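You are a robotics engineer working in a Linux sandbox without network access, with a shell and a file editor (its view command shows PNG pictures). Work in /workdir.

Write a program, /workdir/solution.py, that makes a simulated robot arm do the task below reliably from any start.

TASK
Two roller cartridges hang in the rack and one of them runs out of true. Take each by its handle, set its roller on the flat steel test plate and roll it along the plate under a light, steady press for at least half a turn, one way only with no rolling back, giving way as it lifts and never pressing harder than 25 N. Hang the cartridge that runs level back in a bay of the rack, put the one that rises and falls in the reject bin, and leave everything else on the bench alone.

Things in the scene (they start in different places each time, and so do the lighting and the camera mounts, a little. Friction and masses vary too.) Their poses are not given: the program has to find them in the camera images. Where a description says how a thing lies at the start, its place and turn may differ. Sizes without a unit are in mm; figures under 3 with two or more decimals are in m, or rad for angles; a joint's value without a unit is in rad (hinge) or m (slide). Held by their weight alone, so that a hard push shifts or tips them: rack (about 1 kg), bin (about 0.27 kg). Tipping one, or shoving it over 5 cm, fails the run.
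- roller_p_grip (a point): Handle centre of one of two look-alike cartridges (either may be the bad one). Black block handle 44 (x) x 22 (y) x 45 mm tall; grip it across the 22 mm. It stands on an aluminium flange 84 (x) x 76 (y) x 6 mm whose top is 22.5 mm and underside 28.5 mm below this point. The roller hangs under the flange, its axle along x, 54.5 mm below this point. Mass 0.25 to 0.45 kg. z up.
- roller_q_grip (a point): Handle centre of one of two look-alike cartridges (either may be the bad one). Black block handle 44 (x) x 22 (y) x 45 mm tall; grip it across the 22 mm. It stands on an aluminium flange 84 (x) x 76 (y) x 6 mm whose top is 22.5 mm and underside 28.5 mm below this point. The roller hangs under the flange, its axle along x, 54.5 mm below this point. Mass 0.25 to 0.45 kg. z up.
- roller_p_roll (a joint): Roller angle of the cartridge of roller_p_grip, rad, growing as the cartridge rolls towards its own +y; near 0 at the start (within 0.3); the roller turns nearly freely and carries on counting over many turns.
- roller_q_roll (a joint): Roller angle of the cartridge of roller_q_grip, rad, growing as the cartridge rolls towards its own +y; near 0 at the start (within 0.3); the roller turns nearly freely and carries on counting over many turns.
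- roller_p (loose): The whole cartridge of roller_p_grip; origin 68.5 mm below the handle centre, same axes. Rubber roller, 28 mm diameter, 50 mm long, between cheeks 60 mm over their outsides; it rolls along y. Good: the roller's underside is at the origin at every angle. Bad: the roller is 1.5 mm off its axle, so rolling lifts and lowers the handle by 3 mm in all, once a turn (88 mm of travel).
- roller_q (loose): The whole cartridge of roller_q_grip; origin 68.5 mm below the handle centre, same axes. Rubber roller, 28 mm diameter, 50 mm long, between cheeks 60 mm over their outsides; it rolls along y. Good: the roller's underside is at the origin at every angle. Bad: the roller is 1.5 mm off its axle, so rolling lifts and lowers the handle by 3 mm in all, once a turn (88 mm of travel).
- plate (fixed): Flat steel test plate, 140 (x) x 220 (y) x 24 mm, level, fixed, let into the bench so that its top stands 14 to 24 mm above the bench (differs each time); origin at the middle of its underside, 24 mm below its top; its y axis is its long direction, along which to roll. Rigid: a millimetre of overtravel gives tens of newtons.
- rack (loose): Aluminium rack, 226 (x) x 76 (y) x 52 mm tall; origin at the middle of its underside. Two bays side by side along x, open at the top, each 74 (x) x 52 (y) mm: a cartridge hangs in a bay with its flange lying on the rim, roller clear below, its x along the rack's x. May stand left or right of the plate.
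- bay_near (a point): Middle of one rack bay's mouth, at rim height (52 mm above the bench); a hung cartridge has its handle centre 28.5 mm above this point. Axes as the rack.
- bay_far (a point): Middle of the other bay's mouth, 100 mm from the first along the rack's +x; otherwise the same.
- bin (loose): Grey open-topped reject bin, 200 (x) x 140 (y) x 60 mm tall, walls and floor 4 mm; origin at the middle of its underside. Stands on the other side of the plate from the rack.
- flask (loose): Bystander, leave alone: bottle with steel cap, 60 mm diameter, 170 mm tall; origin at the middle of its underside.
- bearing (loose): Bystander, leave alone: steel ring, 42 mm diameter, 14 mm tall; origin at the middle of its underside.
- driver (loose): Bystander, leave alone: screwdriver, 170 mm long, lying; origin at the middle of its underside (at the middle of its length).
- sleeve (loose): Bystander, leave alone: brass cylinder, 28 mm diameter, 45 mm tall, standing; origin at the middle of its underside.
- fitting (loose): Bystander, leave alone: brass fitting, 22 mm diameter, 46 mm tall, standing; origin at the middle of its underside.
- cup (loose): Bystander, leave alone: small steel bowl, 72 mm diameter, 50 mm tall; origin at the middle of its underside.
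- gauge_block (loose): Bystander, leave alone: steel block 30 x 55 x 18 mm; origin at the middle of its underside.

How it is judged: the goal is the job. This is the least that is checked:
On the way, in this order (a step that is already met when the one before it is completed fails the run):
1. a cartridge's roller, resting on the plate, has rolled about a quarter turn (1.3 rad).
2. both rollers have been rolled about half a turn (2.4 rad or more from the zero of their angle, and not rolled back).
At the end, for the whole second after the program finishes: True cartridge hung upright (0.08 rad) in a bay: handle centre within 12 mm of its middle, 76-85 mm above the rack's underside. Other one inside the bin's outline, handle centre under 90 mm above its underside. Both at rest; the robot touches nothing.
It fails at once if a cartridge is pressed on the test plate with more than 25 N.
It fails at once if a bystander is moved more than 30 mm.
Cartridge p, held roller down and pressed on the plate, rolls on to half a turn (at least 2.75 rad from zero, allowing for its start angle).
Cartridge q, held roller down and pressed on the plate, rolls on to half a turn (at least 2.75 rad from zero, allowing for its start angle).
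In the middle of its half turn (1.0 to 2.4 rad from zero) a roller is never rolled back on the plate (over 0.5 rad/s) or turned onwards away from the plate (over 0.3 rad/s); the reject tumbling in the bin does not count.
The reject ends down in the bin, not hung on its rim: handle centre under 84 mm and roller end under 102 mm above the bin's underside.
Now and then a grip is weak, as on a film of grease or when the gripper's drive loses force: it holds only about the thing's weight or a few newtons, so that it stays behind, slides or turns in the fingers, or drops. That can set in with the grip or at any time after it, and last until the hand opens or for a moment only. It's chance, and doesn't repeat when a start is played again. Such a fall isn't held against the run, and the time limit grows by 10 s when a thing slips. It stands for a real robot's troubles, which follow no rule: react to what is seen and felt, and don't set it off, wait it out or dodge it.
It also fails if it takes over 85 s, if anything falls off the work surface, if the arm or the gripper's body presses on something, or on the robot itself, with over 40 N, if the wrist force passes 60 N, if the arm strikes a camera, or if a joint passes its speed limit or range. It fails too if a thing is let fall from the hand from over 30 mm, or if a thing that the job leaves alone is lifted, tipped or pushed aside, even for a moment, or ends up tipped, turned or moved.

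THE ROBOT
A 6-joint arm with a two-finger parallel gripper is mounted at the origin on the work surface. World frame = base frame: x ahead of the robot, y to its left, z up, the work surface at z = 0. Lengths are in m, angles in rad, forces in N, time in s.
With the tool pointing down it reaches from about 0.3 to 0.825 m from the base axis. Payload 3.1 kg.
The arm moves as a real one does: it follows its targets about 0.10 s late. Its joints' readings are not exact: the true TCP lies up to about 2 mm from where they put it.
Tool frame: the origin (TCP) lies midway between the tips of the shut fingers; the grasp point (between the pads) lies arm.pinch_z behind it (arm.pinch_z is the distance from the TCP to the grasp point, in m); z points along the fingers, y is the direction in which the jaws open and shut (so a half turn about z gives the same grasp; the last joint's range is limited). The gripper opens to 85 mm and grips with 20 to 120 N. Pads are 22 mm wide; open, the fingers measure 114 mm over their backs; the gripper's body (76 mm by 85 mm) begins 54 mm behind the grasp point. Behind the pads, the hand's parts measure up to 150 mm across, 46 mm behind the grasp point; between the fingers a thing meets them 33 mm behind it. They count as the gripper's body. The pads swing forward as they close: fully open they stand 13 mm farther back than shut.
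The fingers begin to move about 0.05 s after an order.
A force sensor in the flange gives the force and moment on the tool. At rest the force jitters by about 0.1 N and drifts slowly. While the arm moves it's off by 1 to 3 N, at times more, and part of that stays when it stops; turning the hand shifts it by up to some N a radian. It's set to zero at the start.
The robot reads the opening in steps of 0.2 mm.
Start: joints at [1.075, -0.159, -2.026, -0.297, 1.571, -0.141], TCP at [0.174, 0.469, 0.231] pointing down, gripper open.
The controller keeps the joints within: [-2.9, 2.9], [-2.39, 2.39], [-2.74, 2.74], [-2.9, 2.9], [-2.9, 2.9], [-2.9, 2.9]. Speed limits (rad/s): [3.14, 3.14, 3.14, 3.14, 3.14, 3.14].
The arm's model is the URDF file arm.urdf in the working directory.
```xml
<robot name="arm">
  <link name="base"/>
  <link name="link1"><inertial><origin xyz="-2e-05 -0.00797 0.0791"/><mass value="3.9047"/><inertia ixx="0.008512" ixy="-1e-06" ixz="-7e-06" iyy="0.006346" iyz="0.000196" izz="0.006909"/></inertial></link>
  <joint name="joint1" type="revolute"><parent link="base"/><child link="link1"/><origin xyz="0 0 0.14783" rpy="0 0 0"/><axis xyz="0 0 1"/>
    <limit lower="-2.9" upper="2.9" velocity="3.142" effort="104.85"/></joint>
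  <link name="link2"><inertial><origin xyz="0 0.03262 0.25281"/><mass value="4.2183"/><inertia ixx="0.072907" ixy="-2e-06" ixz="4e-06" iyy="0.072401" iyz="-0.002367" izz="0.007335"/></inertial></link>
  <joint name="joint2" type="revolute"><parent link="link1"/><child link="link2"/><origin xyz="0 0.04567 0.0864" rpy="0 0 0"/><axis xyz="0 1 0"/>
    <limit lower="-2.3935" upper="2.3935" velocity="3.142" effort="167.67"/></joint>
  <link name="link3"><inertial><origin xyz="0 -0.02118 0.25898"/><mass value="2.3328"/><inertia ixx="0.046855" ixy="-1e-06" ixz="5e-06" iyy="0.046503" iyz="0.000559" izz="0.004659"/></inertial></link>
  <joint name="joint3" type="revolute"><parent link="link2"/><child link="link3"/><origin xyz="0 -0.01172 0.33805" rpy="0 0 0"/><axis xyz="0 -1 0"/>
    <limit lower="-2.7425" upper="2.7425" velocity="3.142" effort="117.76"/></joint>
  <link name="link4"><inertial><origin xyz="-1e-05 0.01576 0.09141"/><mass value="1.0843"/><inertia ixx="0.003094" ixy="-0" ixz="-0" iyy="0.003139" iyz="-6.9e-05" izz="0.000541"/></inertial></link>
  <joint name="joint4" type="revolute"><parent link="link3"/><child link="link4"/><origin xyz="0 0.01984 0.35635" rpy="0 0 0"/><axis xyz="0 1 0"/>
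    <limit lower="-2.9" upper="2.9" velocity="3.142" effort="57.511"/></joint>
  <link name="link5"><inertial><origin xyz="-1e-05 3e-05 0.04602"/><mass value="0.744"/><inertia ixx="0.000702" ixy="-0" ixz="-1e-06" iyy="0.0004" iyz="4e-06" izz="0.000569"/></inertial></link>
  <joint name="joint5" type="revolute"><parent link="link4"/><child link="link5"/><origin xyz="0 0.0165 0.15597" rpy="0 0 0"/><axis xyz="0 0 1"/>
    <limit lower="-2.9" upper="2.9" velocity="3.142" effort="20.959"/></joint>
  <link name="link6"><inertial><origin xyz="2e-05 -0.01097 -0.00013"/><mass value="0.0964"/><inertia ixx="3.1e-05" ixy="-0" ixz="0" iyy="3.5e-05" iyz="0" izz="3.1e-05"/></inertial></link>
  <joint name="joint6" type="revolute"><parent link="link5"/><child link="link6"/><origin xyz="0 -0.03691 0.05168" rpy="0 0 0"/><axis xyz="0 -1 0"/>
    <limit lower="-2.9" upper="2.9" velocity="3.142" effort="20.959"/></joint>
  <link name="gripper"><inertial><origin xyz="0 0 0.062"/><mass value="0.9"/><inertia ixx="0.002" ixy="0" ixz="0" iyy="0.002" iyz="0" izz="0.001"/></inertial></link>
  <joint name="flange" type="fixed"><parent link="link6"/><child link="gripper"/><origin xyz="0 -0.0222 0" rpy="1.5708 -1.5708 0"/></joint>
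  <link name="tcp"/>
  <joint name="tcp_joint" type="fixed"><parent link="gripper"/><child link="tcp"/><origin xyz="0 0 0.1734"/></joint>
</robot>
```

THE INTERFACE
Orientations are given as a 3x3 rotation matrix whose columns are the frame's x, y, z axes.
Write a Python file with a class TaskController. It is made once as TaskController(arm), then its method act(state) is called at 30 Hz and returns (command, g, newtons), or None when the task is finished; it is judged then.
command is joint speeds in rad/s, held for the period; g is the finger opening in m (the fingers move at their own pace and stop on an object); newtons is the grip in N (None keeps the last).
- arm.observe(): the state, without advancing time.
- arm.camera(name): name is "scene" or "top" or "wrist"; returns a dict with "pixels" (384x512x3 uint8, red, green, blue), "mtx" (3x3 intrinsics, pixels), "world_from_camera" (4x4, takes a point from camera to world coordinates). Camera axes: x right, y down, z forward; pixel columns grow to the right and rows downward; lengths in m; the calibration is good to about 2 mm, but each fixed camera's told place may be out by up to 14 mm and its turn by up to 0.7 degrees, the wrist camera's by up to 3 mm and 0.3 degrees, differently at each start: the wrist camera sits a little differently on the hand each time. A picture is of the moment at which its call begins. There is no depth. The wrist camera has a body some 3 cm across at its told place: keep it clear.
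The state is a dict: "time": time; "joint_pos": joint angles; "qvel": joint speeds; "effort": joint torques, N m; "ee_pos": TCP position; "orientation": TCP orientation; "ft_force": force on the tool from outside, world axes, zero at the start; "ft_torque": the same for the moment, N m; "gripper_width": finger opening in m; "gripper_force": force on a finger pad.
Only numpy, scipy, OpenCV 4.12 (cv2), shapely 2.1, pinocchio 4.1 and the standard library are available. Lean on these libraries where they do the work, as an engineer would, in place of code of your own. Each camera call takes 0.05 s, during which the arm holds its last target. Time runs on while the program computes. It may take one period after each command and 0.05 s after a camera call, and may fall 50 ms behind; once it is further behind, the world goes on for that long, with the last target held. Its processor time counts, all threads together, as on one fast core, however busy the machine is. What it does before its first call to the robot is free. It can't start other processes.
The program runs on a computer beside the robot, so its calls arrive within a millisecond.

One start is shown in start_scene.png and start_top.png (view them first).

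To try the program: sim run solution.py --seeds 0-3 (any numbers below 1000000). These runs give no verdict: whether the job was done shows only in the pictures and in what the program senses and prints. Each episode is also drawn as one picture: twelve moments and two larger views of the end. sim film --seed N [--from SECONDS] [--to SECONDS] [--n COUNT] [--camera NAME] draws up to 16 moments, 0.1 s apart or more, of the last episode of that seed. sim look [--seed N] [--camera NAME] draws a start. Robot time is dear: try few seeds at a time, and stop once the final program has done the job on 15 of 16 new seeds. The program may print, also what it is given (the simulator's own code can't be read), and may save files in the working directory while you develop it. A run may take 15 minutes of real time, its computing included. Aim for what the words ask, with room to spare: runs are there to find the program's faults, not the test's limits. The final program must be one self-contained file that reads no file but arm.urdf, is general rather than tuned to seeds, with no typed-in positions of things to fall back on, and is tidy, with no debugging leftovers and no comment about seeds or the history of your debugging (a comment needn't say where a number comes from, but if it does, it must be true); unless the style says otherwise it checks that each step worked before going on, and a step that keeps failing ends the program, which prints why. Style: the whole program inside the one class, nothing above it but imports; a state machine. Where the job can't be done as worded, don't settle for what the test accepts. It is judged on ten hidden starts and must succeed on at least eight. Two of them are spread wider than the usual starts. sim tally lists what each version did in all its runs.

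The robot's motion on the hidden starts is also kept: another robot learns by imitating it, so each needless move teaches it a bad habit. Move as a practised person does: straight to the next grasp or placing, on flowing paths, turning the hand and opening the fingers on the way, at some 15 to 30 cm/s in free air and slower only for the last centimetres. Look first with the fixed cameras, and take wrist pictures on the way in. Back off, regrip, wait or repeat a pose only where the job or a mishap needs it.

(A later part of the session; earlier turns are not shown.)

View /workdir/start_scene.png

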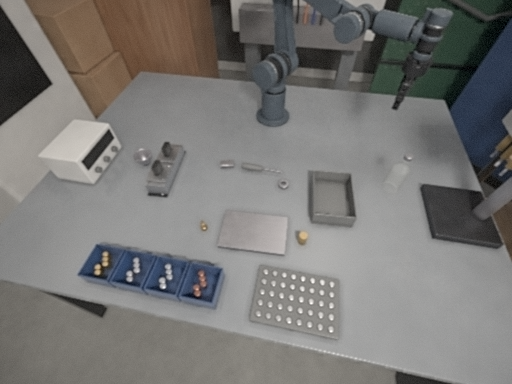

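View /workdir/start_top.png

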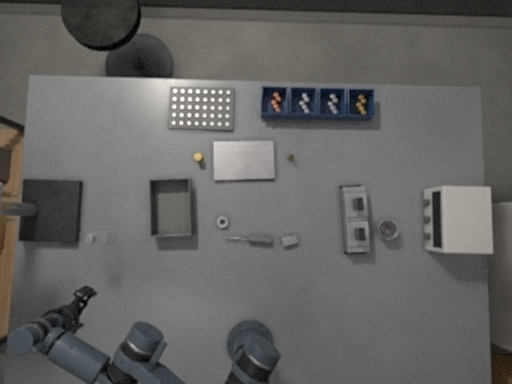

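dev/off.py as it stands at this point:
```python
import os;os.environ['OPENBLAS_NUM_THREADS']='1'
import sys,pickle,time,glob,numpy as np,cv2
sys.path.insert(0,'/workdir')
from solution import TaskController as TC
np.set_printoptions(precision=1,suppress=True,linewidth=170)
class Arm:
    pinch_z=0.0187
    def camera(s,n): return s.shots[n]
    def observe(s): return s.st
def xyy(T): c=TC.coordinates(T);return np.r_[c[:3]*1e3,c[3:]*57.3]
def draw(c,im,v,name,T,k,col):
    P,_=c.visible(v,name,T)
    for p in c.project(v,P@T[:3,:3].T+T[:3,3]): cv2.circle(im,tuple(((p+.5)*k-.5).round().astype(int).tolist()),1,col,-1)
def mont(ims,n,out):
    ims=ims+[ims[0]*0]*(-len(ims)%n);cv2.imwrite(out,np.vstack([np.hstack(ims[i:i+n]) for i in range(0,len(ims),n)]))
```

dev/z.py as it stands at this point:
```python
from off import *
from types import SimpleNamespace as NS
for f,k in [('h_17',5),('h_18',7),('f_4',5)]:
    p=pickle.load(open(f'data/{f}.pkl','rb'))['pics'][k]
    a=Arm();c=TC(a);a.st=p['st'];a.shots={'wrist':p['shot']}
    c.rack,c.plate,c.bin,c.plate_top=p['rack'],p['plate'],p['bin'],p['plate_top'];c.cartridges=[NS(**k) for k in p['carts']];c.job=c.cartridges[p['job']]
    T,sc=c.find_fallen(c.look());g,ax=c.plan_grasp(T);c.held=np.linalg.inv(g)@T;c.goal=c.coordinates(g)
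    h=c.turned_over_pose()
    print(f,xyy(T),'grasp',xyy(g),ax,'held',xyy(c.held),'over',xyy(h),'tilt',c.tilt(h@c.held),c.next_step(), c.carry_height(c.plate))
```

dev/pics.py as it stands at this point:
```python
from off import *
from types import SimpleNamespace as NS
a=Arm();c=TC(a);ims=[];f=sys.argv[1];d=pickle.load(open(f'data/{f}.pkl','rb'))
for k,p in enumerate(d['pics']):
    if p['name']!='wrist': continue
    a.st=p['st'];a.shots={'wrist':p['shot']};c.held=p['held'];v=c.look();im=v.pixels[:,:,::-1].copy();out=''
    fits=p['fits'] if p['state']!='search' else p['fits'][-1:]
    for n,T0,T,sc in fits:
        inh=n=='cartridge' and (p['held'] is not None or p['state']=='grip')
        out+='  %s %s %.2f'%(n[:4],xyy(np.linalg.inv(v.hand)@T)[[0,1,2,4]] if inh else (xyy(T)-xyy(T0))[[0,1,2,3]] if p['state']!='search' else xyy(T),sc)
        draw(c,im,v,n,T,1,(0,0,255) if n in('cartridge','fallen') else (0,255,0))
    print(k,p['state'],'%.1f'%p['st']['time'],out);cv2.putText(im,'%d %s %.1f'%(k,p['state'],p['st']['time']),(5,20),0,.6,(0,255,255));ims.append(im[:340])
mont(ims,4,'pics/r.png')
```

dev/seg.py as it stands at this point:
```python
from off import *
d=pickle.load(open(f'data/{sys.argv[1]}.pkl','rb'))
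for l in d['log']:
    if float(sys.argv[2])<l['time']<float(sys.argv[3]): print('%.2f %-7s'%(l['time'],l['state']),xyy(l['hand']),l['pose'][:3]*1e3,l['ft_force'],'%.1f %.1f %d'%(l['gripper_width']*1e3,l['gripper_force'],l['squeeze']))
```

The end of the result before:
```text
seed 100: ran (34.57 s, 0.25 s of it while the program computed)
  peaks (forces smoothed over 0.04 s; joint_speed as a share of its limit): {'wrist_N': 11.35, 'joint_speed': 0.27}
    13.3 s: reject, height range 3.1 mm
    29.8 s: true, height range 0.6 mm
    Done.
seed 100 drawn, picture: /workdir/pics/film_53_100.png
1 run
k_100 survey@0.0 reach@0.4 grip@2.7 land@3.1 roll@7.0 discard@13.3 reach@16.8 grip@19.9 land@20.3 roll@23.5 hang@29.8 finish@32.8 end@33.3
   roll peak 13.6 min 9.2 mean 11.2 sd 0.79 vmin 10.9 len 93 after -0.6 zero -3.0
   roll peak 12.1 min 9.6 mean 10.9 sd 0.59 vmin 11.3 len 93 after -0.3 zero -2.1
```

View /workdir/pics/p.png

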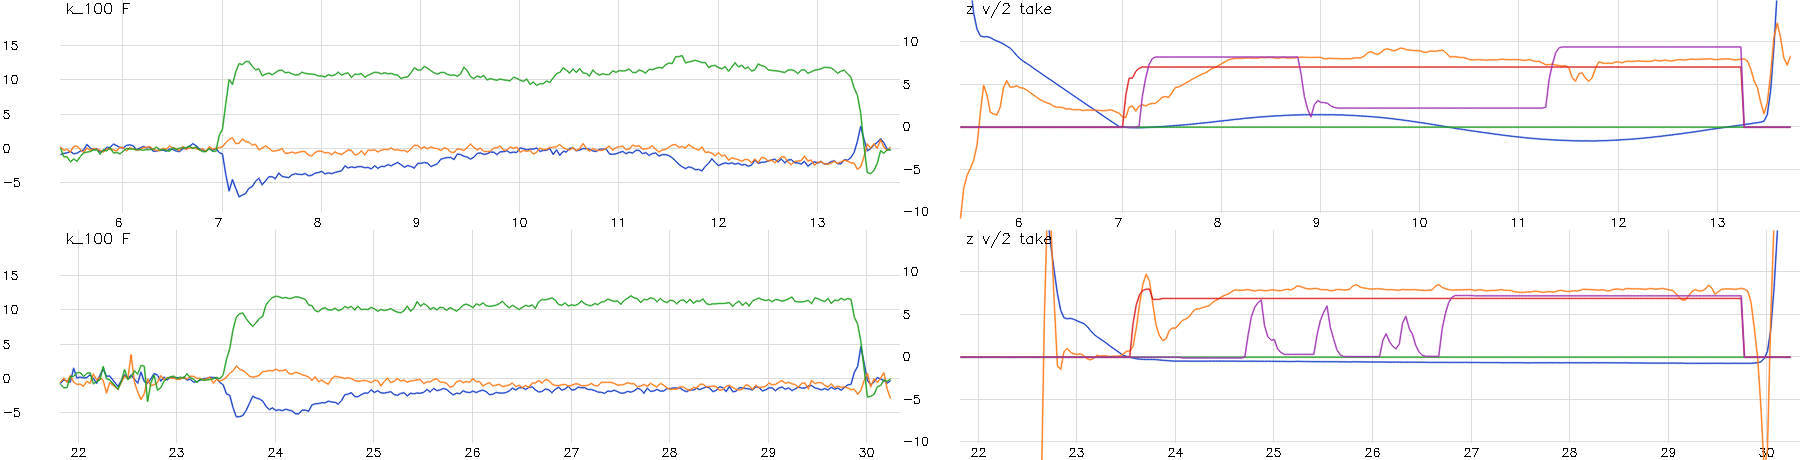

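```bash
cd /workdir && cat > dev/back.py <<'E'
from off import *
np.set_printoptions(precision=2,suppress=True,linewidth=190)
for f in sys.argv[1:]:
    d=pickle.load(open(f'data/{f}.pkl','rb'));L=d['log'];A=lambda k:np.array([l[k] for l in L]);t=A('time');S=A('state')
    b=[0]+[i for i in range(1,len(S)) if S[i]!=S[i-1]]
    for i,j in zip(b,b[1:]):
        if S[i]=='roll':
            F=(A('ft_force')-L[i+1]['f0'])[:,2];H=A('hand');P=(H@[0,0,-0.0545,1])[:,:3];dv=H[j-5,:3,1];s=(P-P[i])@dv*1e3
            k=np.arange(i-3,j+12);k=k[F[k]>0.8];k=k[k<j+12-np.argmax((F[j:j+12]>0.8)[::-1])]
            back=np.maximum.accumulate(s[k])-s[k]
            print(f,'back at start %.2f, middle %.2f, end %.2f'%(back[k<i+20].max(),back[(k>=i+20)&(k<j)].max(),back[k>=j].max()),'| ds',np.diff(s[j:j+9]),'F',F[j+1:j+9].round(0))
E
python3 dev/back.py k_100 g_14 g_15 g_16 i_17 i_18 j_19 j_20
```

```text
k_100 back at start 0.00, middle 0.00, end 0.00 | ds [ 0.54  0.51  0.4   0.28  0.26 -0.04 -0.03  0.19] F [11. 10.  9.  8.  5.  0. -3. -4.]
k_100 back at start 0.00, middle 0.00, end 0.87 | ds [ 0.53  0.51  0.34  0.07 -0.15 -0.73 -1.21 -0.48] F [12. 12.  9.  8.  5.  1. -3. -3.]
g_14 back at start 0.24, middle 0.00, end 0.00 | ds [0.55 0.53 0.48 0.44 0.42 0.48 0.52 0.62] F [11. 11. 10.  9.  8.  5.  1. -3.]
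g_14 back at start 0.00, middle 0.00, end 0.00 | ds [0.54 0.52 0.45 0.4  0.39 0.36 0.38 0.55] F [11. 11. 10. 10.  9.  5. -0. -4.]
g_15 back at start 0.19, middle 0.00, end 0.00 | ds [0.54 0.53 0.52 0.7  0.94 1.15 1.01 0.83] F [11. 11.  9.  4.  0. -3. -4. -3.]
g_15 back at start 1.02, middle 0.00, end 0.00 | ds [0.55 0.54 0.55 0.73 1.01 1.27 1.3  1.03] F [12. 12. 10.  7.  4. -0. -3. -1.]
g_16 back at start 0.00, middle 0.00, end 0.00 | ds [0.54 0.51 0.46 0.4  0.37 0.34 0.4  0.73] F [11. 11. 10.  9.  8.  4. -1. -4.]
g_16 back at start 0.00, middle 0.00, end 0.00 | ds [0.54 0.53 0.47 0.44 0.43 0.51 0.54 0.59] F [12. 11. 11. 10.  9.  5. -0. -3.]
i_17 back at start 0.02, middle 0.00, end 0.00 | ds [0.54 0.52 0.45 0.43 0.39 0.35 0.45 0.59] F [11. 11. 10. 10.  8.  4. -2. -5.]
i_17 back at start 0.10, middle 0.00, end 0.00 | ds [0.55 0.54 0.49 0.48 0.47 0.59 0.74 0.8 ] F [11. 11. 11. 11.  9.  5. -2. -4.]
i_18 back at start 1.03, middle 0.00, end 0.00 | ds [0.53 0.53 0.51 0.62 0.83 1.06 1.04 0.97] F [12. 11.  9.  2. -0. -2. -2. -1.]
i_18 back at start 0.89, middle 0.00, end 0.00 | ds [0.54 0.54 0.55 0.78 1.04 1.37 1.23 0.98] F [11. 11.  9.  5.  2. -2. -2. -2.]
j_19 back at start 1.30, middle 0.00, end 0.00 | ds [0.54 0.52 0.47 0.46 0.54 0.59 0.58 0.48] F [12. 11. 10. 10.  4. -0. -3. -3.]
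j_19 back at start 0.36, middle 0.00, end 0.00 | ds [0.54 0.51 0.45 0.46 0.42 0.52 0.62 0.5 ] F [11. 11. 10. 10.  4. -0. -3. -3.]
j_20 back at start 0.84, middle 0.00, end 0.00 | ds [0.54 0.54 0.52 0.66 0.99 1.17 1.02 1.09] F [11. 11.  8.  2. -1. -3. -2. -3.]
j_20 back at start 1.12, middle 1.00, end 0.00 | ds [0.56 0.53 0.54 0.79 1.24 1.54 1.44 1.17] F [11. 11. 11.  7.  3. -2. -3. -1.]
```

```bash
cd /workdir && cat > dev/z.py <<'E'
from off import *
from plot import *
ps=[];c=TC(Arm())
for f,n in [('j_20',1),('g_15',1),('j_19',0),('i_18',0),('k_100',1)]:
    d=pickle.load(open(f'data/{f}.pkl','rb'));L=d['log'];A=lambda k:np.array([l[k] for l in L]);t=A('time');S=A('state')
    i=[i for i in range(1,len(S)) if S[i]!=S[i-1] and S[i]=='roll'][n];k=np.arange(i-45,i+45)
    F=(A('ft_force')-L[i+1]['f0']);H=A('hand');P=(H@[0,0,-0.0545,1])[:,:3];R=H[i,:3,:3]
    T=np.array([c.forward(q)@[0,0,-0.0545,1] for q in A('q_t')[k]])[:,:3]
    print(f,xyy(H[i]))
    ps+=[panel(t[k],np.c_[((P[k]-P[i])@R)[:,:2]*1e3,F[k,2]/2,((T-P[i])@R)[:,1]*1e3],f+' x,y,Fz/2,ytarget',ylim=(-8,8)),panel(t[k],(A('q_t')[k]-A('joint_pos')[k])[:,:5]*1e3,'q err',ylim=(-12,12))]
save(ps)
E
python3 dev/z.py; sed -n 1,30p dev/plot.py
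```

View /workdir/pics/p.png

```text
j_20 [514.7 -93.6  84.4  15.5  -1.   -0.1]
g_15 [643.   40.7  87.   21.6  -0.2  -0. ]
j_19 [ 429.1 -135.6   85.6  -16.7    0.    -0.1]
i_18 [ 513.  -101.    89.4    6.1   -0.3   -0.1]
k_100 [442.6 -86.7  94.3 -31.3   3.8  -0. ]
import cv2,numpy as np
COL=[(200,60,20),(20,120,255),(30,160,30),(30,30,220),(180,50,160),(90,90,90),(0,180,180)]
def panel(t,ys,title,W=900,H=230,ylim=None):
    im=np.full((H,W,3),255,np.uint8);t=np.asarray(t,float);ys=np.asarray(ys,float).reshape(len(t),-1)
    lo,hi=ylim or (np.nanmin(ys),np.nanmax(ys));pad=(hi-lo)*0.05+1e-9;lo-=pad;hi+=pad
    X=lambda v:60+(v-t.min())/(t.max()-t.min())*(W-70);Y=lambda v:H-18-(v-lo)/(hi-lo)*(H-34)
    def ticks(a,b,n):
        s=10**np.floor(np.log10((b-a)/n));s*=min(m for m in (1,2,5,10) if (b-a)/(s*m)<=n*1.5);return np.arange(np.ceil(a/s)*s,b,s)
    for v in ticks(lo,hi,5): cv2.line(im,(60,int(Y(v))),(W,int(Y(v))),(220,)*3);cv2.putText(im,'%g'%round(v,5),(2,int(Y(v))+4),0,0.4,(0,0,0))
    for v in ticks(t.min(),t.max(),10): cv2.line(im,(int(X(v)),0),(int(X(v)),H-18),(220,)*3);cv2.putText(im,'%g'%round(v,4),(int(X(v))-8,H-4),0,0.4,(0,0,0))
    for i,y in enumerate(ys.T):
        ok=np.isfinite(y)
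        cv2.polylines(im,[(np.c_[X(t[ok]),np.clip(Y(y[ok]),-50,H+50)]*16).astype(np.int32)],False,COL[i%7],1,cv2.LINE_AA,4)
    cv2.putText(im,title,(65,13),0,0.5,(0,0,0));return im
def save(ps,cols=2,out='pics/p.png'):
    while len(ps)%cols: ps.append(ps[0]*0+255)
    cv2.imwrite(out,np.vstack([np.hstack(ps[i:i+cols]) for i in range(0,len(ps),cols)]))
```

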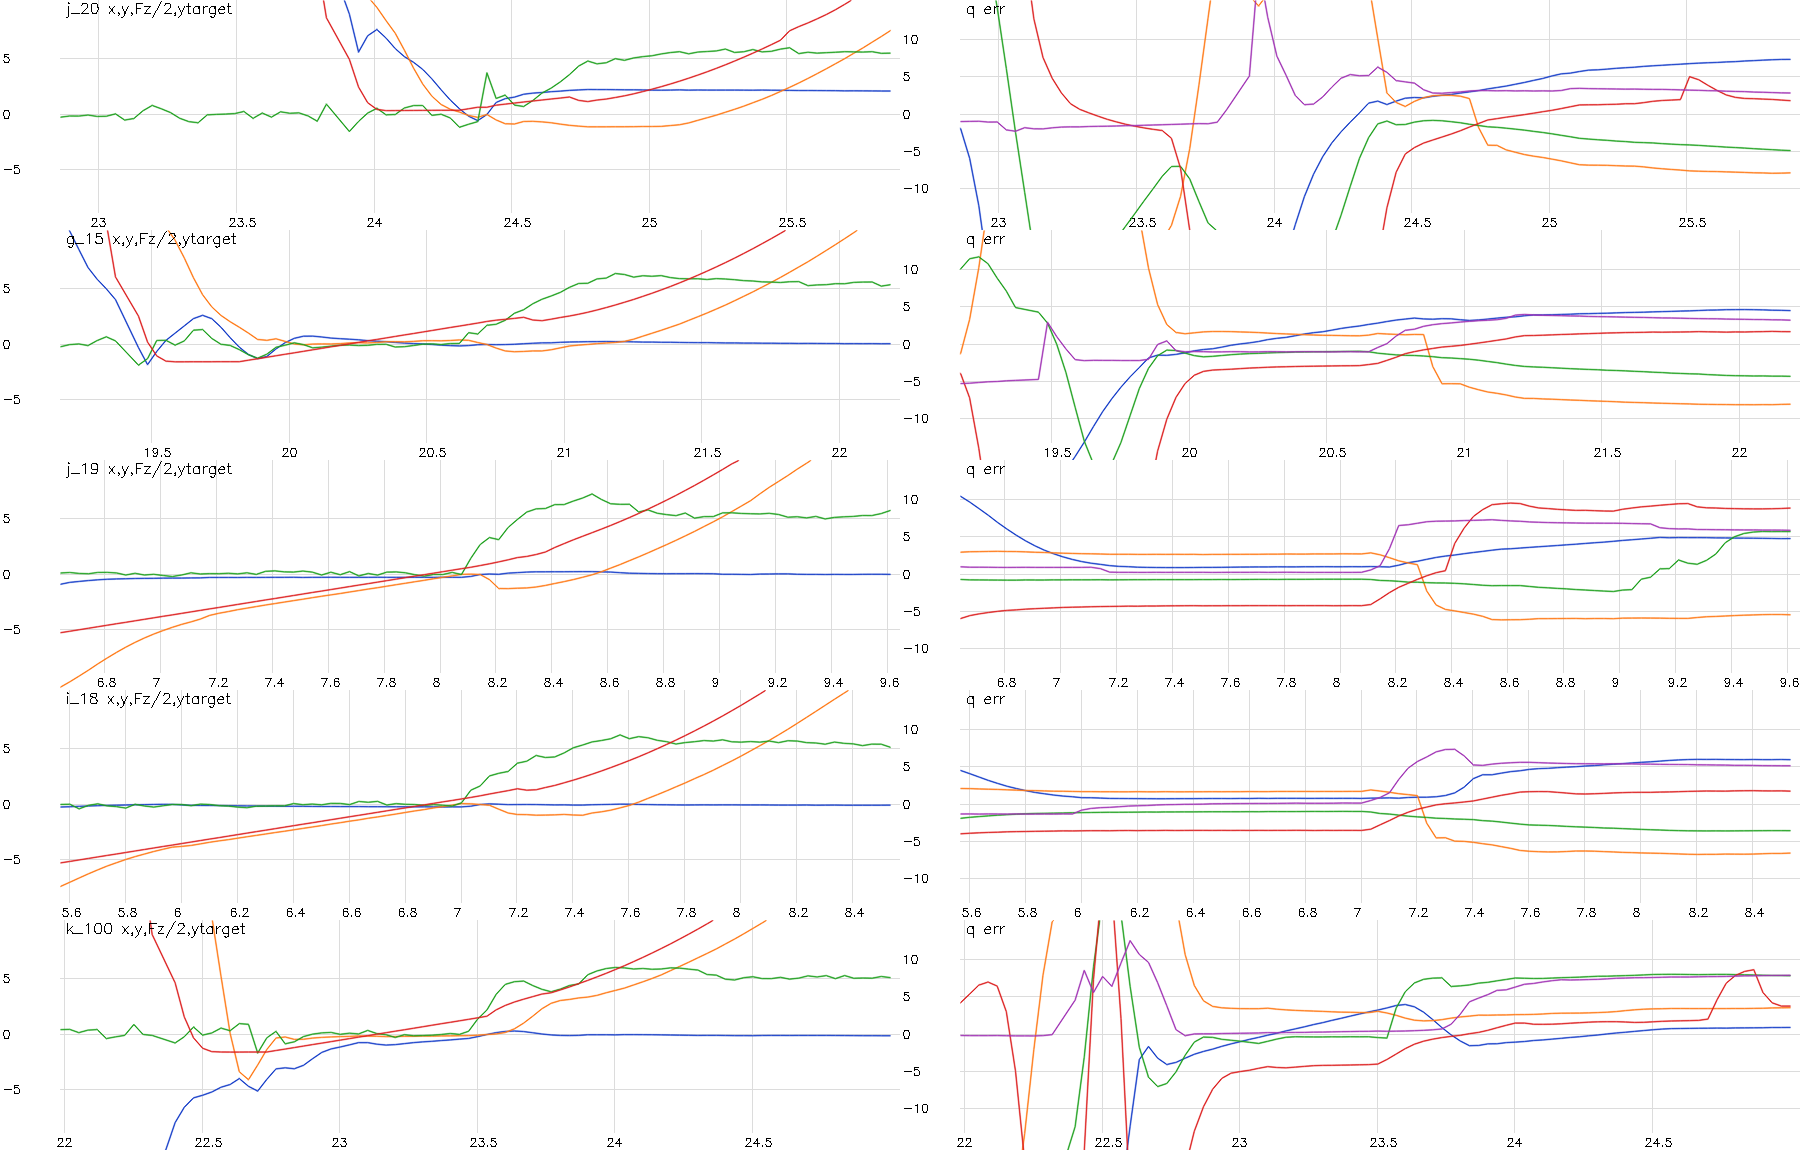

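```bash
cd /workdir && cat > dev/z.py <<'E'
from off import *
c=TC(Arm())
for f in sorted(glob.glob('data/[cdg-k]_*.pkl')):
    d=pickle.load(open(f,'rb'))
    for k,p in enumerate(d['pics']):
        F=p.get('fits',[])
        if p['name']=='wrist' and p['held'] is not None and len(F)>=3 and F[2][0]=='cartridge':
            H=np.linalg.inv(c.forward(p['st']['joint_pos']));u,n,fa=F[:3];b=fa if fa[3]>n[3]+0.02 else n
            dlt=(xyy(H@b[2])-xyy(H@u[2]))[[0,2,4]]
            if b[3]-u[3]>0.025: print(f[5:-4],k,p['state'],'unmoved %.2f gain %.2f'%(u[3],b[3]-u[3]),dlt,'far' if b is fa else '')
E
python3 dev/z.py; python3 dev/pics.py k_100
```

View /workdir/pics/r.png

```text
c_13 5 hang unmoved 0.57 gain 0.03 [-0.8 -3.  -1.7] 
c_7 10 discard unmoved 0.56 gain 0.04 [1.1 2.5 0.3] 
c_8 9 land unmoved 0.38 gain 0.03 [-1.4 -3.5 -1.1] 
c_8 10 discard unmoved 0.51 gain 0.03 [ 0.2  2.8 -0.3] 
d_11 6 land unmoved 0.14 gain 0.37 [ 2.8  0.5 -0.6] 
d_11 7 reseat unmoved 0.21 gain 0.32 [ 1.5 -2.5  0. ] 
d_11 13 reseat unmoved 0.27 gain 0.21 [ 2.6  5.5 -0.6] 
d_11 14 discard unmoved 0.55 gain 0.03 [1.4 4.8 2.6] 
h_17 4 land unmoved 0.14 gain 0.09 [ -3.5  -3.7 -12.2] far
h_18 5 hang unmoved 0.07 gain 0.36 [  1.7 -28.1   0.7] far
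i_17 4 land unmoved 0.10 gain 0.11 [ -5.5  -7.5 -11.5] far
i_18 4 land unmoved 0.38 gain 0.16 [ 0.3 -4.   0.3] 
i_18 5 hang unmoved 0.00 gain 0.48 [ -0.2 -32.6  -0.7] far
i_18 17 land unmoved 0.52 gain 0.03 [-1.8 -2.6 -5. ] far
j_19 7 discard unmoved -0.17 gain 0.33 [  6.5 -27.8  -3.6] far
j_20 12 land unmoved 0.49 gain 0.04 [2.1 5.5 1.4] 
k_100 4 land unmoved 0.48 gain 0.04 [1.  1.5 0. ] far
k_100 5 discard unmoved 0.53 gain 0.04 [-1.8 -5.3 -0.7] far
k_100 8 land unmoved 0.25 gain 0.25 [-0.4 -5.5 -4. ] 
k_100 9 hang unmoved 0.41 gain 0.08 [ 0.1 -2.2  2.9] 
2 reach 1.8   load [ 6.8 19.5  0.  -1.7] 0.48  cart [-0.5  0.   0.   1.1] 0.46
3 grip 3.1   cart [-2.7 -0.  -1.3  0.1] 0.47  cart [-1.1 -0.   2.2  3.3] 0.51
4 land 5.0   cart [-1.1 -0.   2.2  3.3] 0.48  cart [ 0.1 -0.   3.9  3.6] 0.50  cart [-0.1 -0.   3.7  3.3] 0.52  plat [-3.   2.3  0.   0. ] 0.57
5 discard 15.2   cart [-0.1 -0.   3.4  3.3] 0.53  cart [ 0.1 -0.   4.9  4.4] 0.55  cart [-1.9 -0.  -1.8  2.6] 0.57  bin [-6.8 13.5  0.  -0.6] 0.53
6 reach 19.4   cart [-3.5  6.   0.   2.3] 0.58
7 grip 20.3   cart [-3.2 -0.4 -1.4  0.2] 0.47  cart [-1.7 -0.4  0.3  3.3] 0.51
8 land 22.3   cart [-1.7 -0.4  0.3  3.3] 0.25  cart [-2.  -0.4 -5.2 -0.7] 0.50  cart [-3.4 -0.4 -9.8 -2.4] 0.51  plat [-0.8  0.   0.   0. ] 0.58
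9 hang 31.3   cart [-2.  -0.4 -5.2 -0.7] 0.41  cart [-1.9 -0.4 -7.4  2.2] 0.49  cart [ -3.8  -0.4 -10.   -2.1] 0.48
10 hang 32.8   cart [0.5 1.5 0.  0. ] 0.60
```

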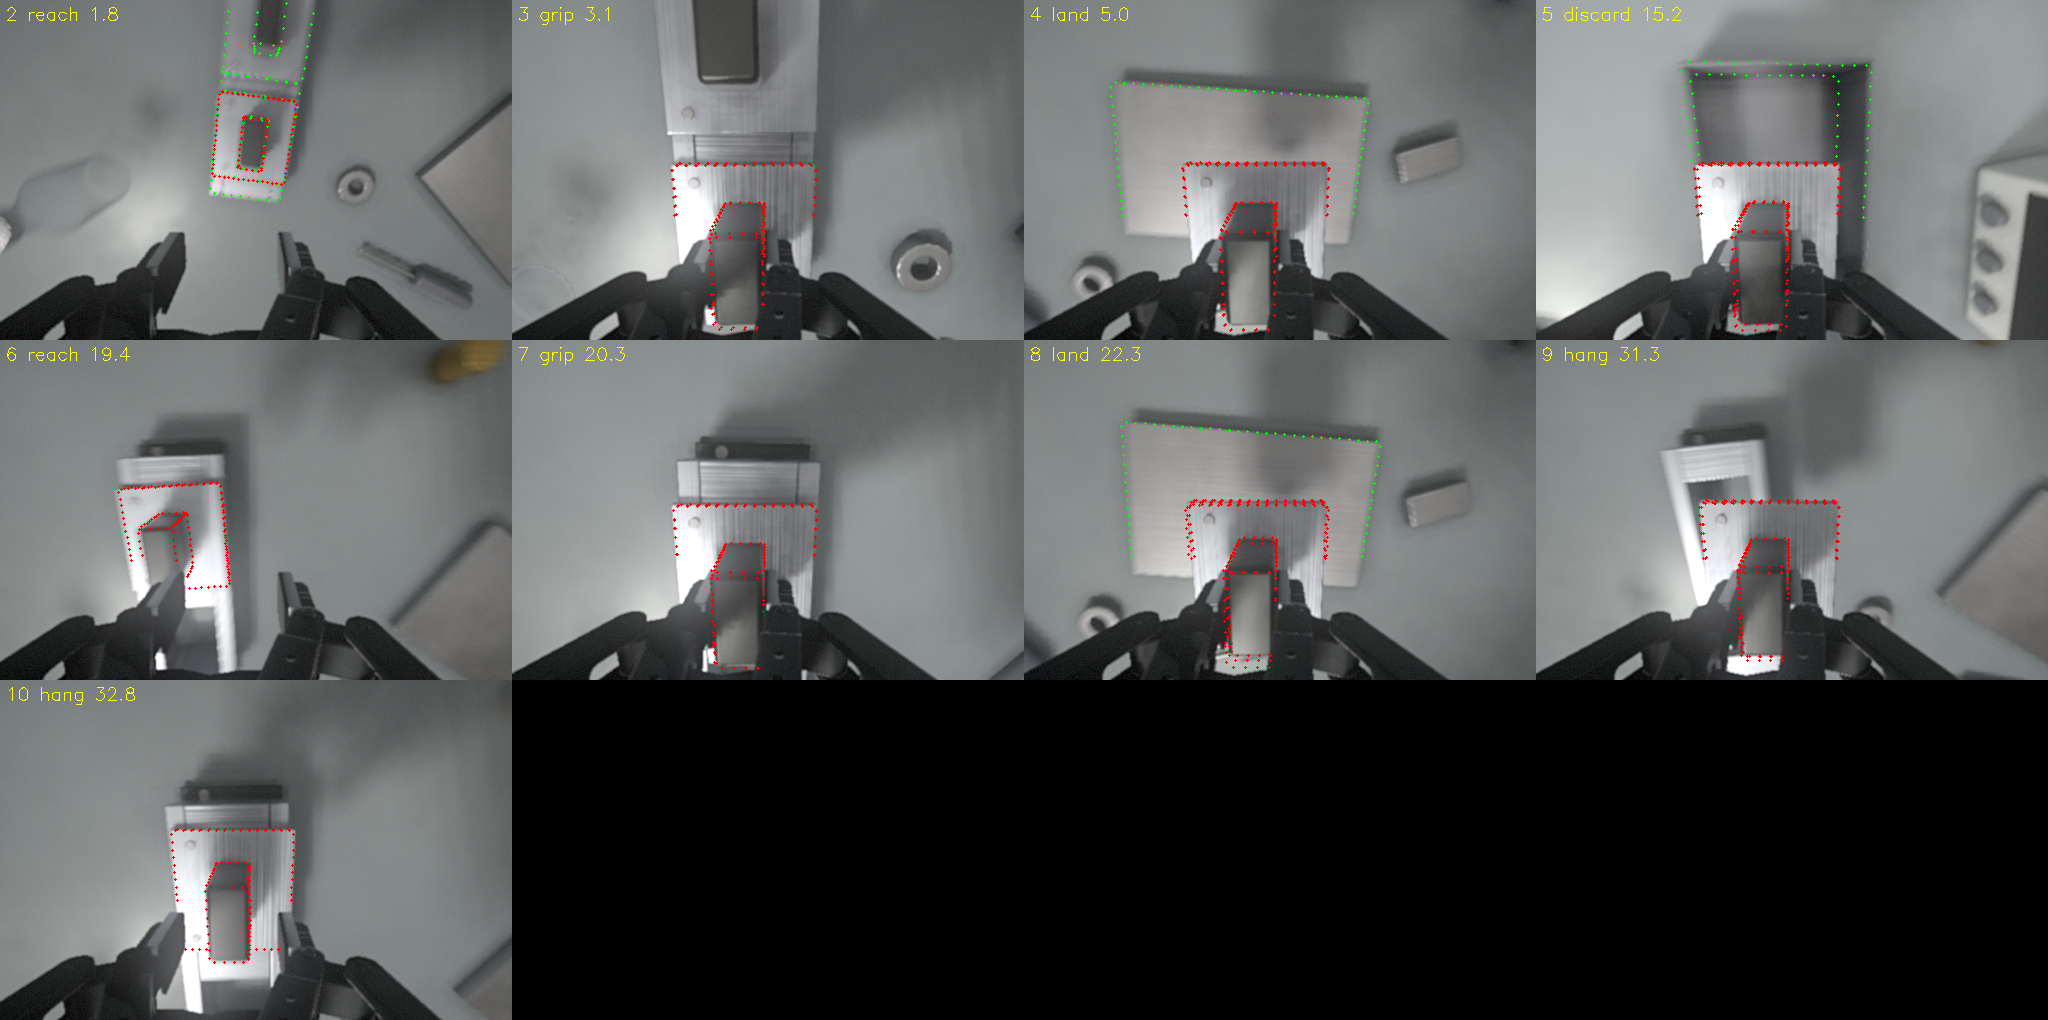

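```bash
cd /workdir && python3 dev/seg.py k_100 19.3 22.5 | cut -c1-130; echo; python3 dev/seg.py i_18 3.2 4.8 | cut -c1-130
```

```text
19.32 reach   [565.6 257.5 151.6   4.8  -0.   -1.4] [564.  292.5 138. ] [-3.4  0.4  1.4] 48.0 0.0 60
19.35 reach   [565.  266.2 148.2   4.9   0.1  -1.2] [563.7 298.1 134.2] [-2.   2.2  1.1] 48.0 0.0 60
19.43 reach   [561.  285.3 137.6   5.6   0.4  -0.9] [562.9 303.1 131.2] [-2.2  1.7 -1.5] 48.0 0.0 60
19.47 reach   [559.3 291.8 135.4   6.    0.5  -0.7] [561.8 307.6 128.5] [-4.3  3.  -1.2] 48.0 0.0 60
19.50 reach   [560.3 295.8 134.3   6.1   0.2  -0.5] [560.6 311.  125.3] [-3.3  1.1  0.9] 48.0 0.0 60
19.53 reach   [561.6 298.7 132.5   6.3   0.1  -0.4] [560.  312.7 120.9] [-2.2  0.2  1.6] 48.0 0.0 60
19.57 reach   [562.1 301.4 129.9   6.4   0.1  -0.3] [559.9 313.  115.4] [-2.   0.7  0.4] 48.0 0.0 60
19.60 reach   [562.2 303.9 126.8   6.8   0.   -0.2] [559.9 313.  109. ] [-1.7  1.4 -0. ] 48.0 0.0 60
19.63 reach   [562.2 306.4 123.2   7.3  -0.   -0.2] [559.9 313.  102.4] [-2.5  1.5 -1.1] 48.0 0.0 60
19.67 reach   [562.5 309.  119.6   7.6  -0.2  -0.1] [559.9 313.   96. ] [-3.7  2.5 -0.1] 48.0 0.0 60
19.70 reach   [563.1 311.5 115.7   7.8  -0.4  -0. ] [559.9 313.   90.4] [-2.1  1.4  1.7] 48.0 0.0 60
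19.73 reach   [562.9 313.5 110.6   8.   -0.5   0. ] [559.9 313.   86. ] [-1.4  1.8  2.1] 48.0 0.0 60
19.77 reach   [562.  315.  104.1   8.2  -0.4   0. ] [559.9 313.   83. ] [-2.4  2.5  1.2] 48.0 0.0 60
19.80 reach   [561.2 315.3  97.4   8.2  -0.3  -0. ] [559.9 313.   81.3] [-3.8  1.6  0.6] 48.0 0.0 60
19.83 reach   [561.2 314.4  91.8   8.2  -0.2  -0. ] [559.9 313.   80.6] [-2.4  0.4  0.3] 48.0 0.0 60
19.87 reach   [561.4 313.5  87.7   8.1  -0.1  -0.1] [559.9 313.   80.5] [-2.9  0.8  0.1] 48.0 0.0 60
19.90 reach   [561.6 312.8  85.    8.1  -0.1  -0.1] [559.9 313.   80.5] [-3.   0.8 -0.1] 48.0 0.0 60
19.93 grip    [562.  312.1  83.4   8.   -0.1  -0.1] [559.9 313.   80.5] [-2.3  0.8  0.6] 48.0 0.0 60
19.97 grip    [562.3 311.5  82.7   8.   -0.2  -0.1] [559.9 313.   80.5] [-2.4  1.2  0.8] 48.0 0.0 60
20.00 grip    [562.6 311.   82.5   7.9  -0.2  -0. ] [559.9 313.   80.5] [-3.1  1.3  1. ] 46.5 0.0 60
20.03 grip    [562.8 310.6  82.5   7.9  -0.2  -0. ] [559.9 313.   80.5] [-2.7  1.4  0.7] 42.1 0.0 60
20.07 grip    [562.9 310.3  82.3   7.9  -0.2  -0. ] [559.9 313.   80.5] [-2.5  1.7  0.8] 37.3 0.0 60
20.10 grip    [562.8 310.1  82.1   7.9  -0.2  -0. ] [559.9 313.   80.5] [-3.1  1.4  0.5] 32.2 0.0 60
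20.13 grip    [562.7 309.9  81.9   7.9  -0.1  -0. ] [559.9 313.   80.5] [-3.   1.5  0.4] 27.2 0.0 60
20.17 grip    [562.4 310.4  81.8   7.9  -0.1   0.1] [559.9 313.   80.5] [-3.3  2.1  1.6] 22.3 1.2 60
20.20 grip    [562.4 310.8  82.1   8.   -0.2   0. ] [559.9 313.   80.5] [-2.1  1.2 -0.4] 21.3 59.9 60
20.23 grip    [562.1 311.2  82.    8.   -0.2   0. ] [559.9 313.   80.5] [-2.8  1.  -1.1] 21.3 60.0 60
20.27 grip    [562.  311.4  81.9   8.   -0.2   0. ] [559.9 313.   80.5] [-1.7  0.8  1.5] 21.3 60.5 60
20.30 land    [561.8 311.5  81.9   8.1  -0.2   0. ] [559.9 313.   80.6] [-2.2  0.3  2.6] 21.3 60.5 60
20.38 land    [561.4 312.1  81.9   8.1  -0.2   0. ] [559.9 313.   81.3] [-2.2  0.1  4. ] 21.3 60.6 60
20.42 land    [561.3 312.3  81.9   8.2  -0.2   0. ] [559.9 313.   82.9] [-2.1  0.1  3.8] 21.3 60.6 60
20.45 land    [561.2 312.4  81.9   8.2  -0.2   0. ] [559.9 313.   85.9] [-2.3  0.2  4.3] 21.3 60.7 60
20.48 land    [561.1 312.6  81.9   8.2  -0.2   0. ] [559.9 313.   90.3] [-2.1 -0.1  4.7] 21.3 60.7 60
20.52 land    [561.  312.6  81.9   8.2  -0.2  -0. ] [559.9 313.   95.8] [-0.5  0.9  6.1] 21.3 60.9 60
20.55 land    [559.8 312.5  82.    8.2   0.1  -0. ] [559.9 313.  102.2] [-1.4  1.9  3.3] 21.3 60.7 60
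20.58 land    [557.8 311.9  82.5   8.3   0.5  -0.1] [559.9 313.  108.8] [-1.9  2.1 -2.5] 21.3 59.8 60
20.62 land    [555.8 311.1  83.9   8.2   0.9  -0.3] [559.9 313.  115.5] [ 2.   3.3 -6.9] 21.3 59.6 60
20.65 land    [554.8 309.9  87.4   8.2   1.1  -0.5] [559.9 312.9 122.2] [-3.4  0.2 -5.3] 21.3 59.6 60
20.68 land    [554.7 309.3  92.7   8.3   1.1  -0.7] [559.7 312.4 128.8] [-2.5  0.7 -4.4] 21.3 59.6 60
20.72 land    [554.8 309.4  99.3   8.3   1.1  -0.7] [559.4 311.2 135.5] [-3.1  1.4 -2.8] 21.3 59.7 60
20.75 land    [555.2 309.7 106.5   8.3   1.   -0.7] [558.7 308.9 142.1] [-2.5  2.1 -3.8] 21.3 59.7 60
20.78 land    [555.3 309.7 113.6   8.3   0.9  -0.6] [557.6 305.3 148.3] [-1.6  1.7 -3.2] 21.3 59.7 60
20.82 land    [554.9 309.4 120.5   8.3   0.9  -0.6] [556.2 300.4 153.6] [-0.7  1.8 -3.4] 21.3 59.7 60
20.85 land    [553.8 308.8 127.2   8.2   0.8  -0.6] [554.4 294.2 157.5] [-0.8  1.1 -3.1] 21.3 59.7 60
20.88 land    [552.4 307.9 133.8   8.2   0.8  -0.6] [552.2 287.  160.2] [-4.1  1.5 -4.5] 21.3 59.7 60
20.92 land    [551.4 306.9 141.1   8.1   0.6  -0.5] [549.8 278.9 161.5] [-1.7  3.7 -4. ] 21.3 59.7 60
20.95 land    [549.6 305.5 148.3   7.9   0.3  -0.2] [547.3 270.4 162. ] [-3.   3.8 -0.8] 21.3 59.8 60
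20.98 land    [548.1 300.9 153.7   7.3   0.2   0.1] [544.8 261.7 162. ] [-2.5  3.3 -1. ] 21.3 59.9 60
21.02 land    [546.8 292.7 156.5   6.5   0.1   0.1] [542.2 253.1 162. ] [-1.1  2.  -1. ] 21.3 59.9 60
21.05 land    [544.8 283.4 157.3   5.7   0.2  -0.1] [539.7 244.5 162. ] [-2.1  1.6 -1.2] 21.3 59.9 60
21.08 land    [541.9 274.1 156.9   4.8   0.4  -0.1] [537.1 235.8 162. ] [-1.2  1.4 -1.9] 21.3 59.8 60
21.12 land    [538.8 264.9 156.    3.9   0.6  -0.2] [534.6 227.2 162. ] [-2.5  1.1 -4.4] 21.3 59.8 60
21.15 land    [536.  255.9 155.3   3.    0.8  -0.2] [532.  218.6 162. ] [-2.   2.3 -3.2] 21.3 59.8 60
21.18 land    [533.5 247.2 155.2   2.2   0.8  -0.2] [529.5 209.9 162. ] [-3.8  1.8 -3.6] 21.3 59.7 60
21.22 land    [531.1 238.5 155.5   1.3   0.8  -0.2] [527.  201.3 162. ] [-4.2  1.8 -1.9] 21.3 59.7 60
21.25 land    [528.8 229.9 155.7   0.5   0.7  -0.2] [524.4 192.7 162. ] [-3.7  1.1 -3. ] 21.3 59.7 60
21.28 land    [526.4 221.3 155.9  -0.4   0.7  -0.2] [521.9 184.  162. ] [-1.7  1.2 -3. ] 21.3 59.7 60
21.32 land    [523.9 212.6 156.   -1.2   0.7  -0.2] [519.3 175.4 162. ] [-3.7  1.2 -2.9] 21.3 59.7 60
21.35 land    [521.5 204.  156.1  -2.1   0.7  -0.2] [516.8 166.8 162. ] [-3.5  1.4 -3.6] 21.3 59.8 60
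21.38 land    [519.  195.3 156.2  -2.9   0.7  -0.2] [514.2 158.1 162. ] [-2.9  2.3 -2.7] 21.3 59.8 60
21.42 land    [516.6 186.7 156.3  -3.8   0.7  -0.2] [511.7 149.5 162. ] [-3.1  3.2 -3.8] 21.3 59.8 60
21.45 land    [514.2 178.1 156.4  -4.6   0.7  -0.2] [509.1 140.9 162. ] [-2.4  3.4 -3.8] 21.3 59.8 60
21.48 land    [511.7 169.4 156.5  -5.5   0.7  -0.2] [506.6 132.2 162. ] [-3.4  3.6 -3. ] 21.3 59.8 60
21.52 land    [509.3 160.8 156.6  -6.4   0.6  -0.2] [504.  123.6 162. ] [-3.4  3.8 -3.6] 21.3 59.8 60
21.55 land    [506.9 152.2 156.6  -7.2   0.6  -0.2] [501.5 115.  162. ] [-2.8  2.6 -3.2] 21.3 59.8 60
21.58 land    [504.4 143.6 156.7  -8.1   0.6  -0.2] [498.9 106.3 162. ] [-3.5  2.5 -1.6] 21.3 59.8 60
21.62 land    [502.  134.9 156.8  -9.    0.6  -0.2] [496.4  97.7 162. ] [-3.5  1.4 -2.4] 21.3 59.8 60
21.65 land    [499.6 126.3 156.9 -10.    0.6  -0.2] [493.8  89.1 162. ] [-3.   1.8 -3.3] 21.3 59.8 60
21.68 land    [497.1 117.7 157.  -10.8   0.6  -0.2] [491.3  80.4 162. ] [-2.8  2.2 -3.6] 21.3 59.8 60
21.72 land    [494.7 109.1 157.1 -11.7   0.6  -0.2] [488.8  71.8 162. ] [-3.1  2.3 -2.3] 21.3 59.8 60
21.75 land    [492.3 100.4 157.1 -12.5   0.6  -0.2] [486.2  63.2 162. ] [-1.8  3.6 -2.5] 21.3 59.8 60
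21.78 land    [489.9  91.8 157.2 -13.4   0.6  -0.2] [483.7  54.6 162. ] [-3.   3.9 -2. ] 21.3 59.8 60
21.82 land    [487.5  83.2 157.4 -14.2   0.5  -0.2] [481.1  45.9 162. ] [-4.   2.6 -2.9] 21.3 59.8 60
21.85 land    [485.2  74.6 157.6 -15.1   0.5  -0.2] [478.6  37.3 162. ] [-3.5  3.2 -3.4] 21.3 59.8 60
21.88 land    [483.   65.9 157.8 -15.9   0.4  -0.1] [476.   28.7 162. ] [-3.7  2.6 -3.4] 21.3 59.8 60
21.92 land    [480.7  57.3 158.  -16.8   0.4  -0.1] [473.5  20.  162. ] [-3.8  3.6 -1.8] 21.3 59.8 60
21.95 land    [478.5  48.7 158.2 -17.6   0.3  -0.1] [470.9  11.4 162. ] [-1.8  2.7 -1.7] 21.3 59.8 60
21.98 land    [476.2  40.  158.5 -18.5   0.3  -0.1] [468.4   2.8 162. ] [-3.2  2.3 -1.2] 21.3 59.8 60
22.02 land    [474.1  31.4 158.8 -19.3   0.2  -0.1] [465.8  -5.9 162. ] [-3.1  2.3 -1.1] 21.3 59.8 60
22.05 land    [471.9  22.7 159.  -20.2   0.1  -0.1] [463.3 -14.5 162. ] [-3.2  2.1 -1.7] 21.3 59.8 60
22.08 land    [469.6  14.  159.3 -21.    0.1  -0.1] [460.7 -23.1 162. ] [-3.2  2.8 -1.3] 21.3 59.8 60
22.12 land    [467.1   5.4 159.3 -21.9   0.1  -0.1] [458.2 -31.8 161.9] [-2.8  2.5 -1.2] 21.3 59.7 60
22.15 land    [464.7  -3.3 159.3 -22.7   0.1  -0.1] [455.6 -40.4 161. ] [-3.3  3.8 -2.8] 21.3 59.7 60
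22.18 land    [462.2 -11.9 159.2 -23.6   0.1  -0. ] [453.1 -49.  158.9] [-4.   3.  -2.5] 21.6 35.1 60
22.22 land    [459.9 -20.6 159.3 -24.4   0.   -0. ] [450.6 -57.4 155.4] [-2.8  3.4 -2.2] 21.8 23.9 60
22.25 land    [457.5 -29.2 158.8 -25.3   0.1  -0. ] [448.4 -65.1 151.1] [-1.9  2.9 -0.3] 21.8 20.4 60
22.28 land    [454.4 -37.6 156.5 -26.1   0.2  -0.1] [446.4 -71.9 146.5] [-3.   1.1 -2.1] 21.1 63.6 60
22.32 land    [451.7 -45.9 153.5 -26.9   0.3  -0.1] [444.7 -77.5 142.5] [-2.9  2.6 -2.2] 21.1 63.6 60
22.40 land    [445.9 -66.1 146.6 -29.    0.2  -0.3] [443.4 -81.8 139. ] [-4.5  1.6 -3.6] 21.1 63.6 60
22.43 land    [445.  -69.8 145.  -29.3   0.1  -0.4] [442.5 -84.8 135.7] [-3.6  2.6 -2.5] 21.1 63.6 60
22.47 land    [445.3 -70.7 143.4 -29.4   0.1   0. ] [441.9 -86.6 132.1] [-2.7  3.5 -0.7] 21.1 63.6 60

3.23 grip    [439.3 174.2  81.3   1.8  -0.1   0.2] [439.2 173.2  80.5] [1.7 0.8 4.4] 21.3 61.4 60
3.27 land    [439.3 174.2  81.3   1.8  -0.1   0.2] [439.2 173.2  80.6] [1.5 0.7 5.1] 21.3 61.4 60
3.35 land    [439.4 174.2  81.3   1.8  -0.1   0.2] [439.2 173.2  81.3] [1.2 0.9 6. ] 21.3 61.6 60
3.38 land    [439.4 174.2  81.3   1.8  -0.1   0.2] [439.2 173.2  82.9] [1.9 1.3 5.5] 21.3 61.6 60
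3.42 land    [439.4 174.2  81.3   1.8  -0.1   0.2] [439.2 173.2  85.9] [1.6 0.9 5.1] 21.3 61.6 60
3.45 land    [439.4 174.2  81.3   1.8  -0.1   0.2] [439.2 173.2  90.3] [2.4 1.1 4.5] 21.3 61.6 60
3.48 land    [438.8 173.9  81.3   1.7   0.1   0.2] [439.2 173.2  95.8] [4.5 2.6 0.5] 21.3 60.9 60
3.52 land    [437.3 173.2  81.7   1.7   0.4   0.1] [439.2 173.2 102.2] [ 3.5  1.4 -3.5] 21.3 60.7 60
3.55 land    [435.2 172.4  82.6   1.7   0.7   0. ] [439.2 173.2 108.8] [ 2.5  1.3 -5.2] 21.3 60.6 60
3.58 land    [433.5 171.6  85.1   1.6   1.   -0. ] [439.2 173.2 115.5] [ 0.8  1.4 -6.2] 21.3 60.5 60
3.62 land    [433.1 171.3  89.9   1.6   1.1  -0.1] [439.2 173.1 122.2] [ 1.   0.2 -5.7] 21.3 60.3 60
3.65 land    [433.6 171.3  96.3   1.6   1.1  -0. ] [439.3 172.6 128.8] [ 2.5  0.8 -4.4] 21.3 60.3 60
3.68 land    [434.3 171.5 103.3   1.6   1.   -0. ] [439.7 171.4 135.5] [ 1.7  1.4 -3.6] 21.4 48.5 60
3.72 land    [434.8 171.5 110.3   1.6   0.9  -0. ] [440.3 169.  142.1] [ 2.4  2.2 -3.1] 21.6 31.6 60
3.75 land    [435.2 171.4 117.2   1.5   0.8   0. ] [441.3 165.4 148.2] [-1.2  0.5 -3.8] 21.3 65.1 60
3.78 land    [435.1 170.9 123.5   1.5   0.9  -0. ] [442.7 160.5 153.3] [ 2.5  0.8 -4.6] 21.3 64.6 60
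3.82 land    [435.3 170.4 130.    1.7   0.9   0. ] [444.4 154.3 157.2] [ 1.5  1.5 -4.4] 21.3 64.6 60
3.85 land    [436.2 167.9 136.4   1.8   0.8   0.1] [446.5 147.  159.7] [ 1.1  3.  -2.2] 21.3 64.6 60
3.88 land    [438.  163.3 142.3   1.9   0.7   0.1] [448.7 138.9 160.9] [ 2.4  1.6 -3.1] 21.3 64.6 60
3.92 land    [439.9 158.4 147.1   2.    0.6   0.1] [451.1 130.3 161.3] [ 0.7  3.3 -2.5] 21.3 64.6 60
3.95 land    [441.9 152.1 150.7   2.1   0.6   0.2] [453.5 121.7 161.3] [ 0.9  3.1 -3.1] 21.3 64.6 60
3.98 land    [444.1 144.6 152.9   2.2   0.6   0.1] [456.  113.  161.3] [ 2.1  1.7 -2.6] 21.3 64.6 60
4.02 land    [446.3 136.5 153.8   2.3   0.6   0.2] [458.4 104.3 161.3] [ 1.7  2.4 -2. ] 21.3 64.6 60
4.05 land    [448.3 128.2 154.    2.4   0.7   0.2] [460.8  95.7 161.3] [ 1.8  3.  -3.1] 21.3 64.6 60
4.08 land    [450.5 119.6 153.8   2.5   0.7   0.2] [463.2  87.  161.3] [ 3.   2.5 -3.6] 21.3 64.6 60
4.12 land    [452.6 110.9 153.7   2.6   0.8   0.2] [465.6  78.3 161.3] [ 2.   2.6 -4.2] 21.3 64.6 60
4.15 land    [454.9 102.3 154.1   2.8   0.7   0.2] [468.   69.7 161.3] [ 2.7  2.9 -4.8] 21.3 64.6 60
4.18 land    [457.5  93.7 154.9   2.9   0.6   0.2] [470.5  61.  161.3] [ 2.9  2.2 -4.6] 21.3 64.6 60
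4.22 land    [460.2  85.1 155.7   3.    0.5   0.2] [472.9  52.3 161.3] [ 4.1  1.8 -4.4] 21.3 64.6 60
4.25 land    [462.7  76.5 156.    3.2   0.5   0.2] [475.3  43.6 161.3] [ 2.7  0.7 -4.1] 21.3 64.6 60
4.28 land    [465.   67.9 156.    3.3   0.5   0.2] [477.7  35.  161.3] [ 2.2  1.6 -4. ] 21.3 64.6 60
4.32 land    [467.3  59.3 155.9   3.4   0.5   0.3] [480.1  26.3 161.3] [ 1.9  0.6 -4.4] 21.3 64.6 60
4.35 land    [469.6  50.7 155.8   3.6   0.6   0.3] [482.5  17.6 161.3] [ 2.4  0.3 -3.6] 21.3 64.6 60
4.38 land    [471.9  42.1 155.7   3.7   0.6   0.3] [484.9   9.  161.3] [ 1.3  0.8 -4.6] 21.3 64.6 60
4.42 land    [474.2  33.5 155.6   3.8   0.6   0.3] [487.4   0.3 161.3] [ 1.7  2.2 -3.2] 21.3 64.6 60
4.45 land    [476.5  25.  155.5   4.    0.6   0.3] [489.8  -8.4 161.3] [ 2.   1.1 -4.6] 21.3 64.6 60
4.48 land    [478.8  16.4 155.3   4.1   0.7   0.3] [492.2 -17.  161.3] [ 2.4  1.3 -2.9] 21.3 64.6 60
4.52 land    [481.1   7.8 155.2   4.3   0.7   0.4] [494.6 -25.7 161.3] [ 1.6  2.1 -3.3] 21.3 64.6 60
4.55 land    [483.4  -0.7 155.    4.4   0.7   0.4] [497.  -34.4 161.3] [ 1.5  2.  -3.3] 21.3 64.6 60
4.58 land    [485.7  -9.3 154.9   4.5   0.8   0.4] [499.4 -43.  161.3] [ 3.   2.2 -3. ] 21.3 64.6 60
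4.62 land    [488.1 -17.9 154.8   4.7   0.7   0.4] [501.9 -51.7 160.9] [ 3.2  2.8 -2.4] 21.3 64.6 60
4.65 land    [490.6 -26.5 154.9   4.8   0.7   0.4] [504.3 -60.4 159.5] [ 2.8  1.5 -4.1] 21.3 64.6 60
4.68 land    [493.2 -35.1 154.9   4.9   0.7   0.4] [506.7 -69.  156.8] [ 3.1  1.3 -3.3] 21.3 64.6 60
4.72 land    [495.8 -43.7 154.8   5.1   0.6   0.4] [508.9 -77.2 152.9] [ 2.1  0.7 -3.8] 21.3 64.6 60
4.75 land    [498.6 -52.3 154.1   5.2   0.6   0.4] [511.  -84.5 148.3] [ 1.9  0.1 -3.6] 21.3 64.6 60
4.78 land    [501.3 -60.9 152.5   5.4   0.5   0.4] [512.8 -90.8 144. ] [ 2.2 -0.3 -3.4] 21.3 64.6 60
```

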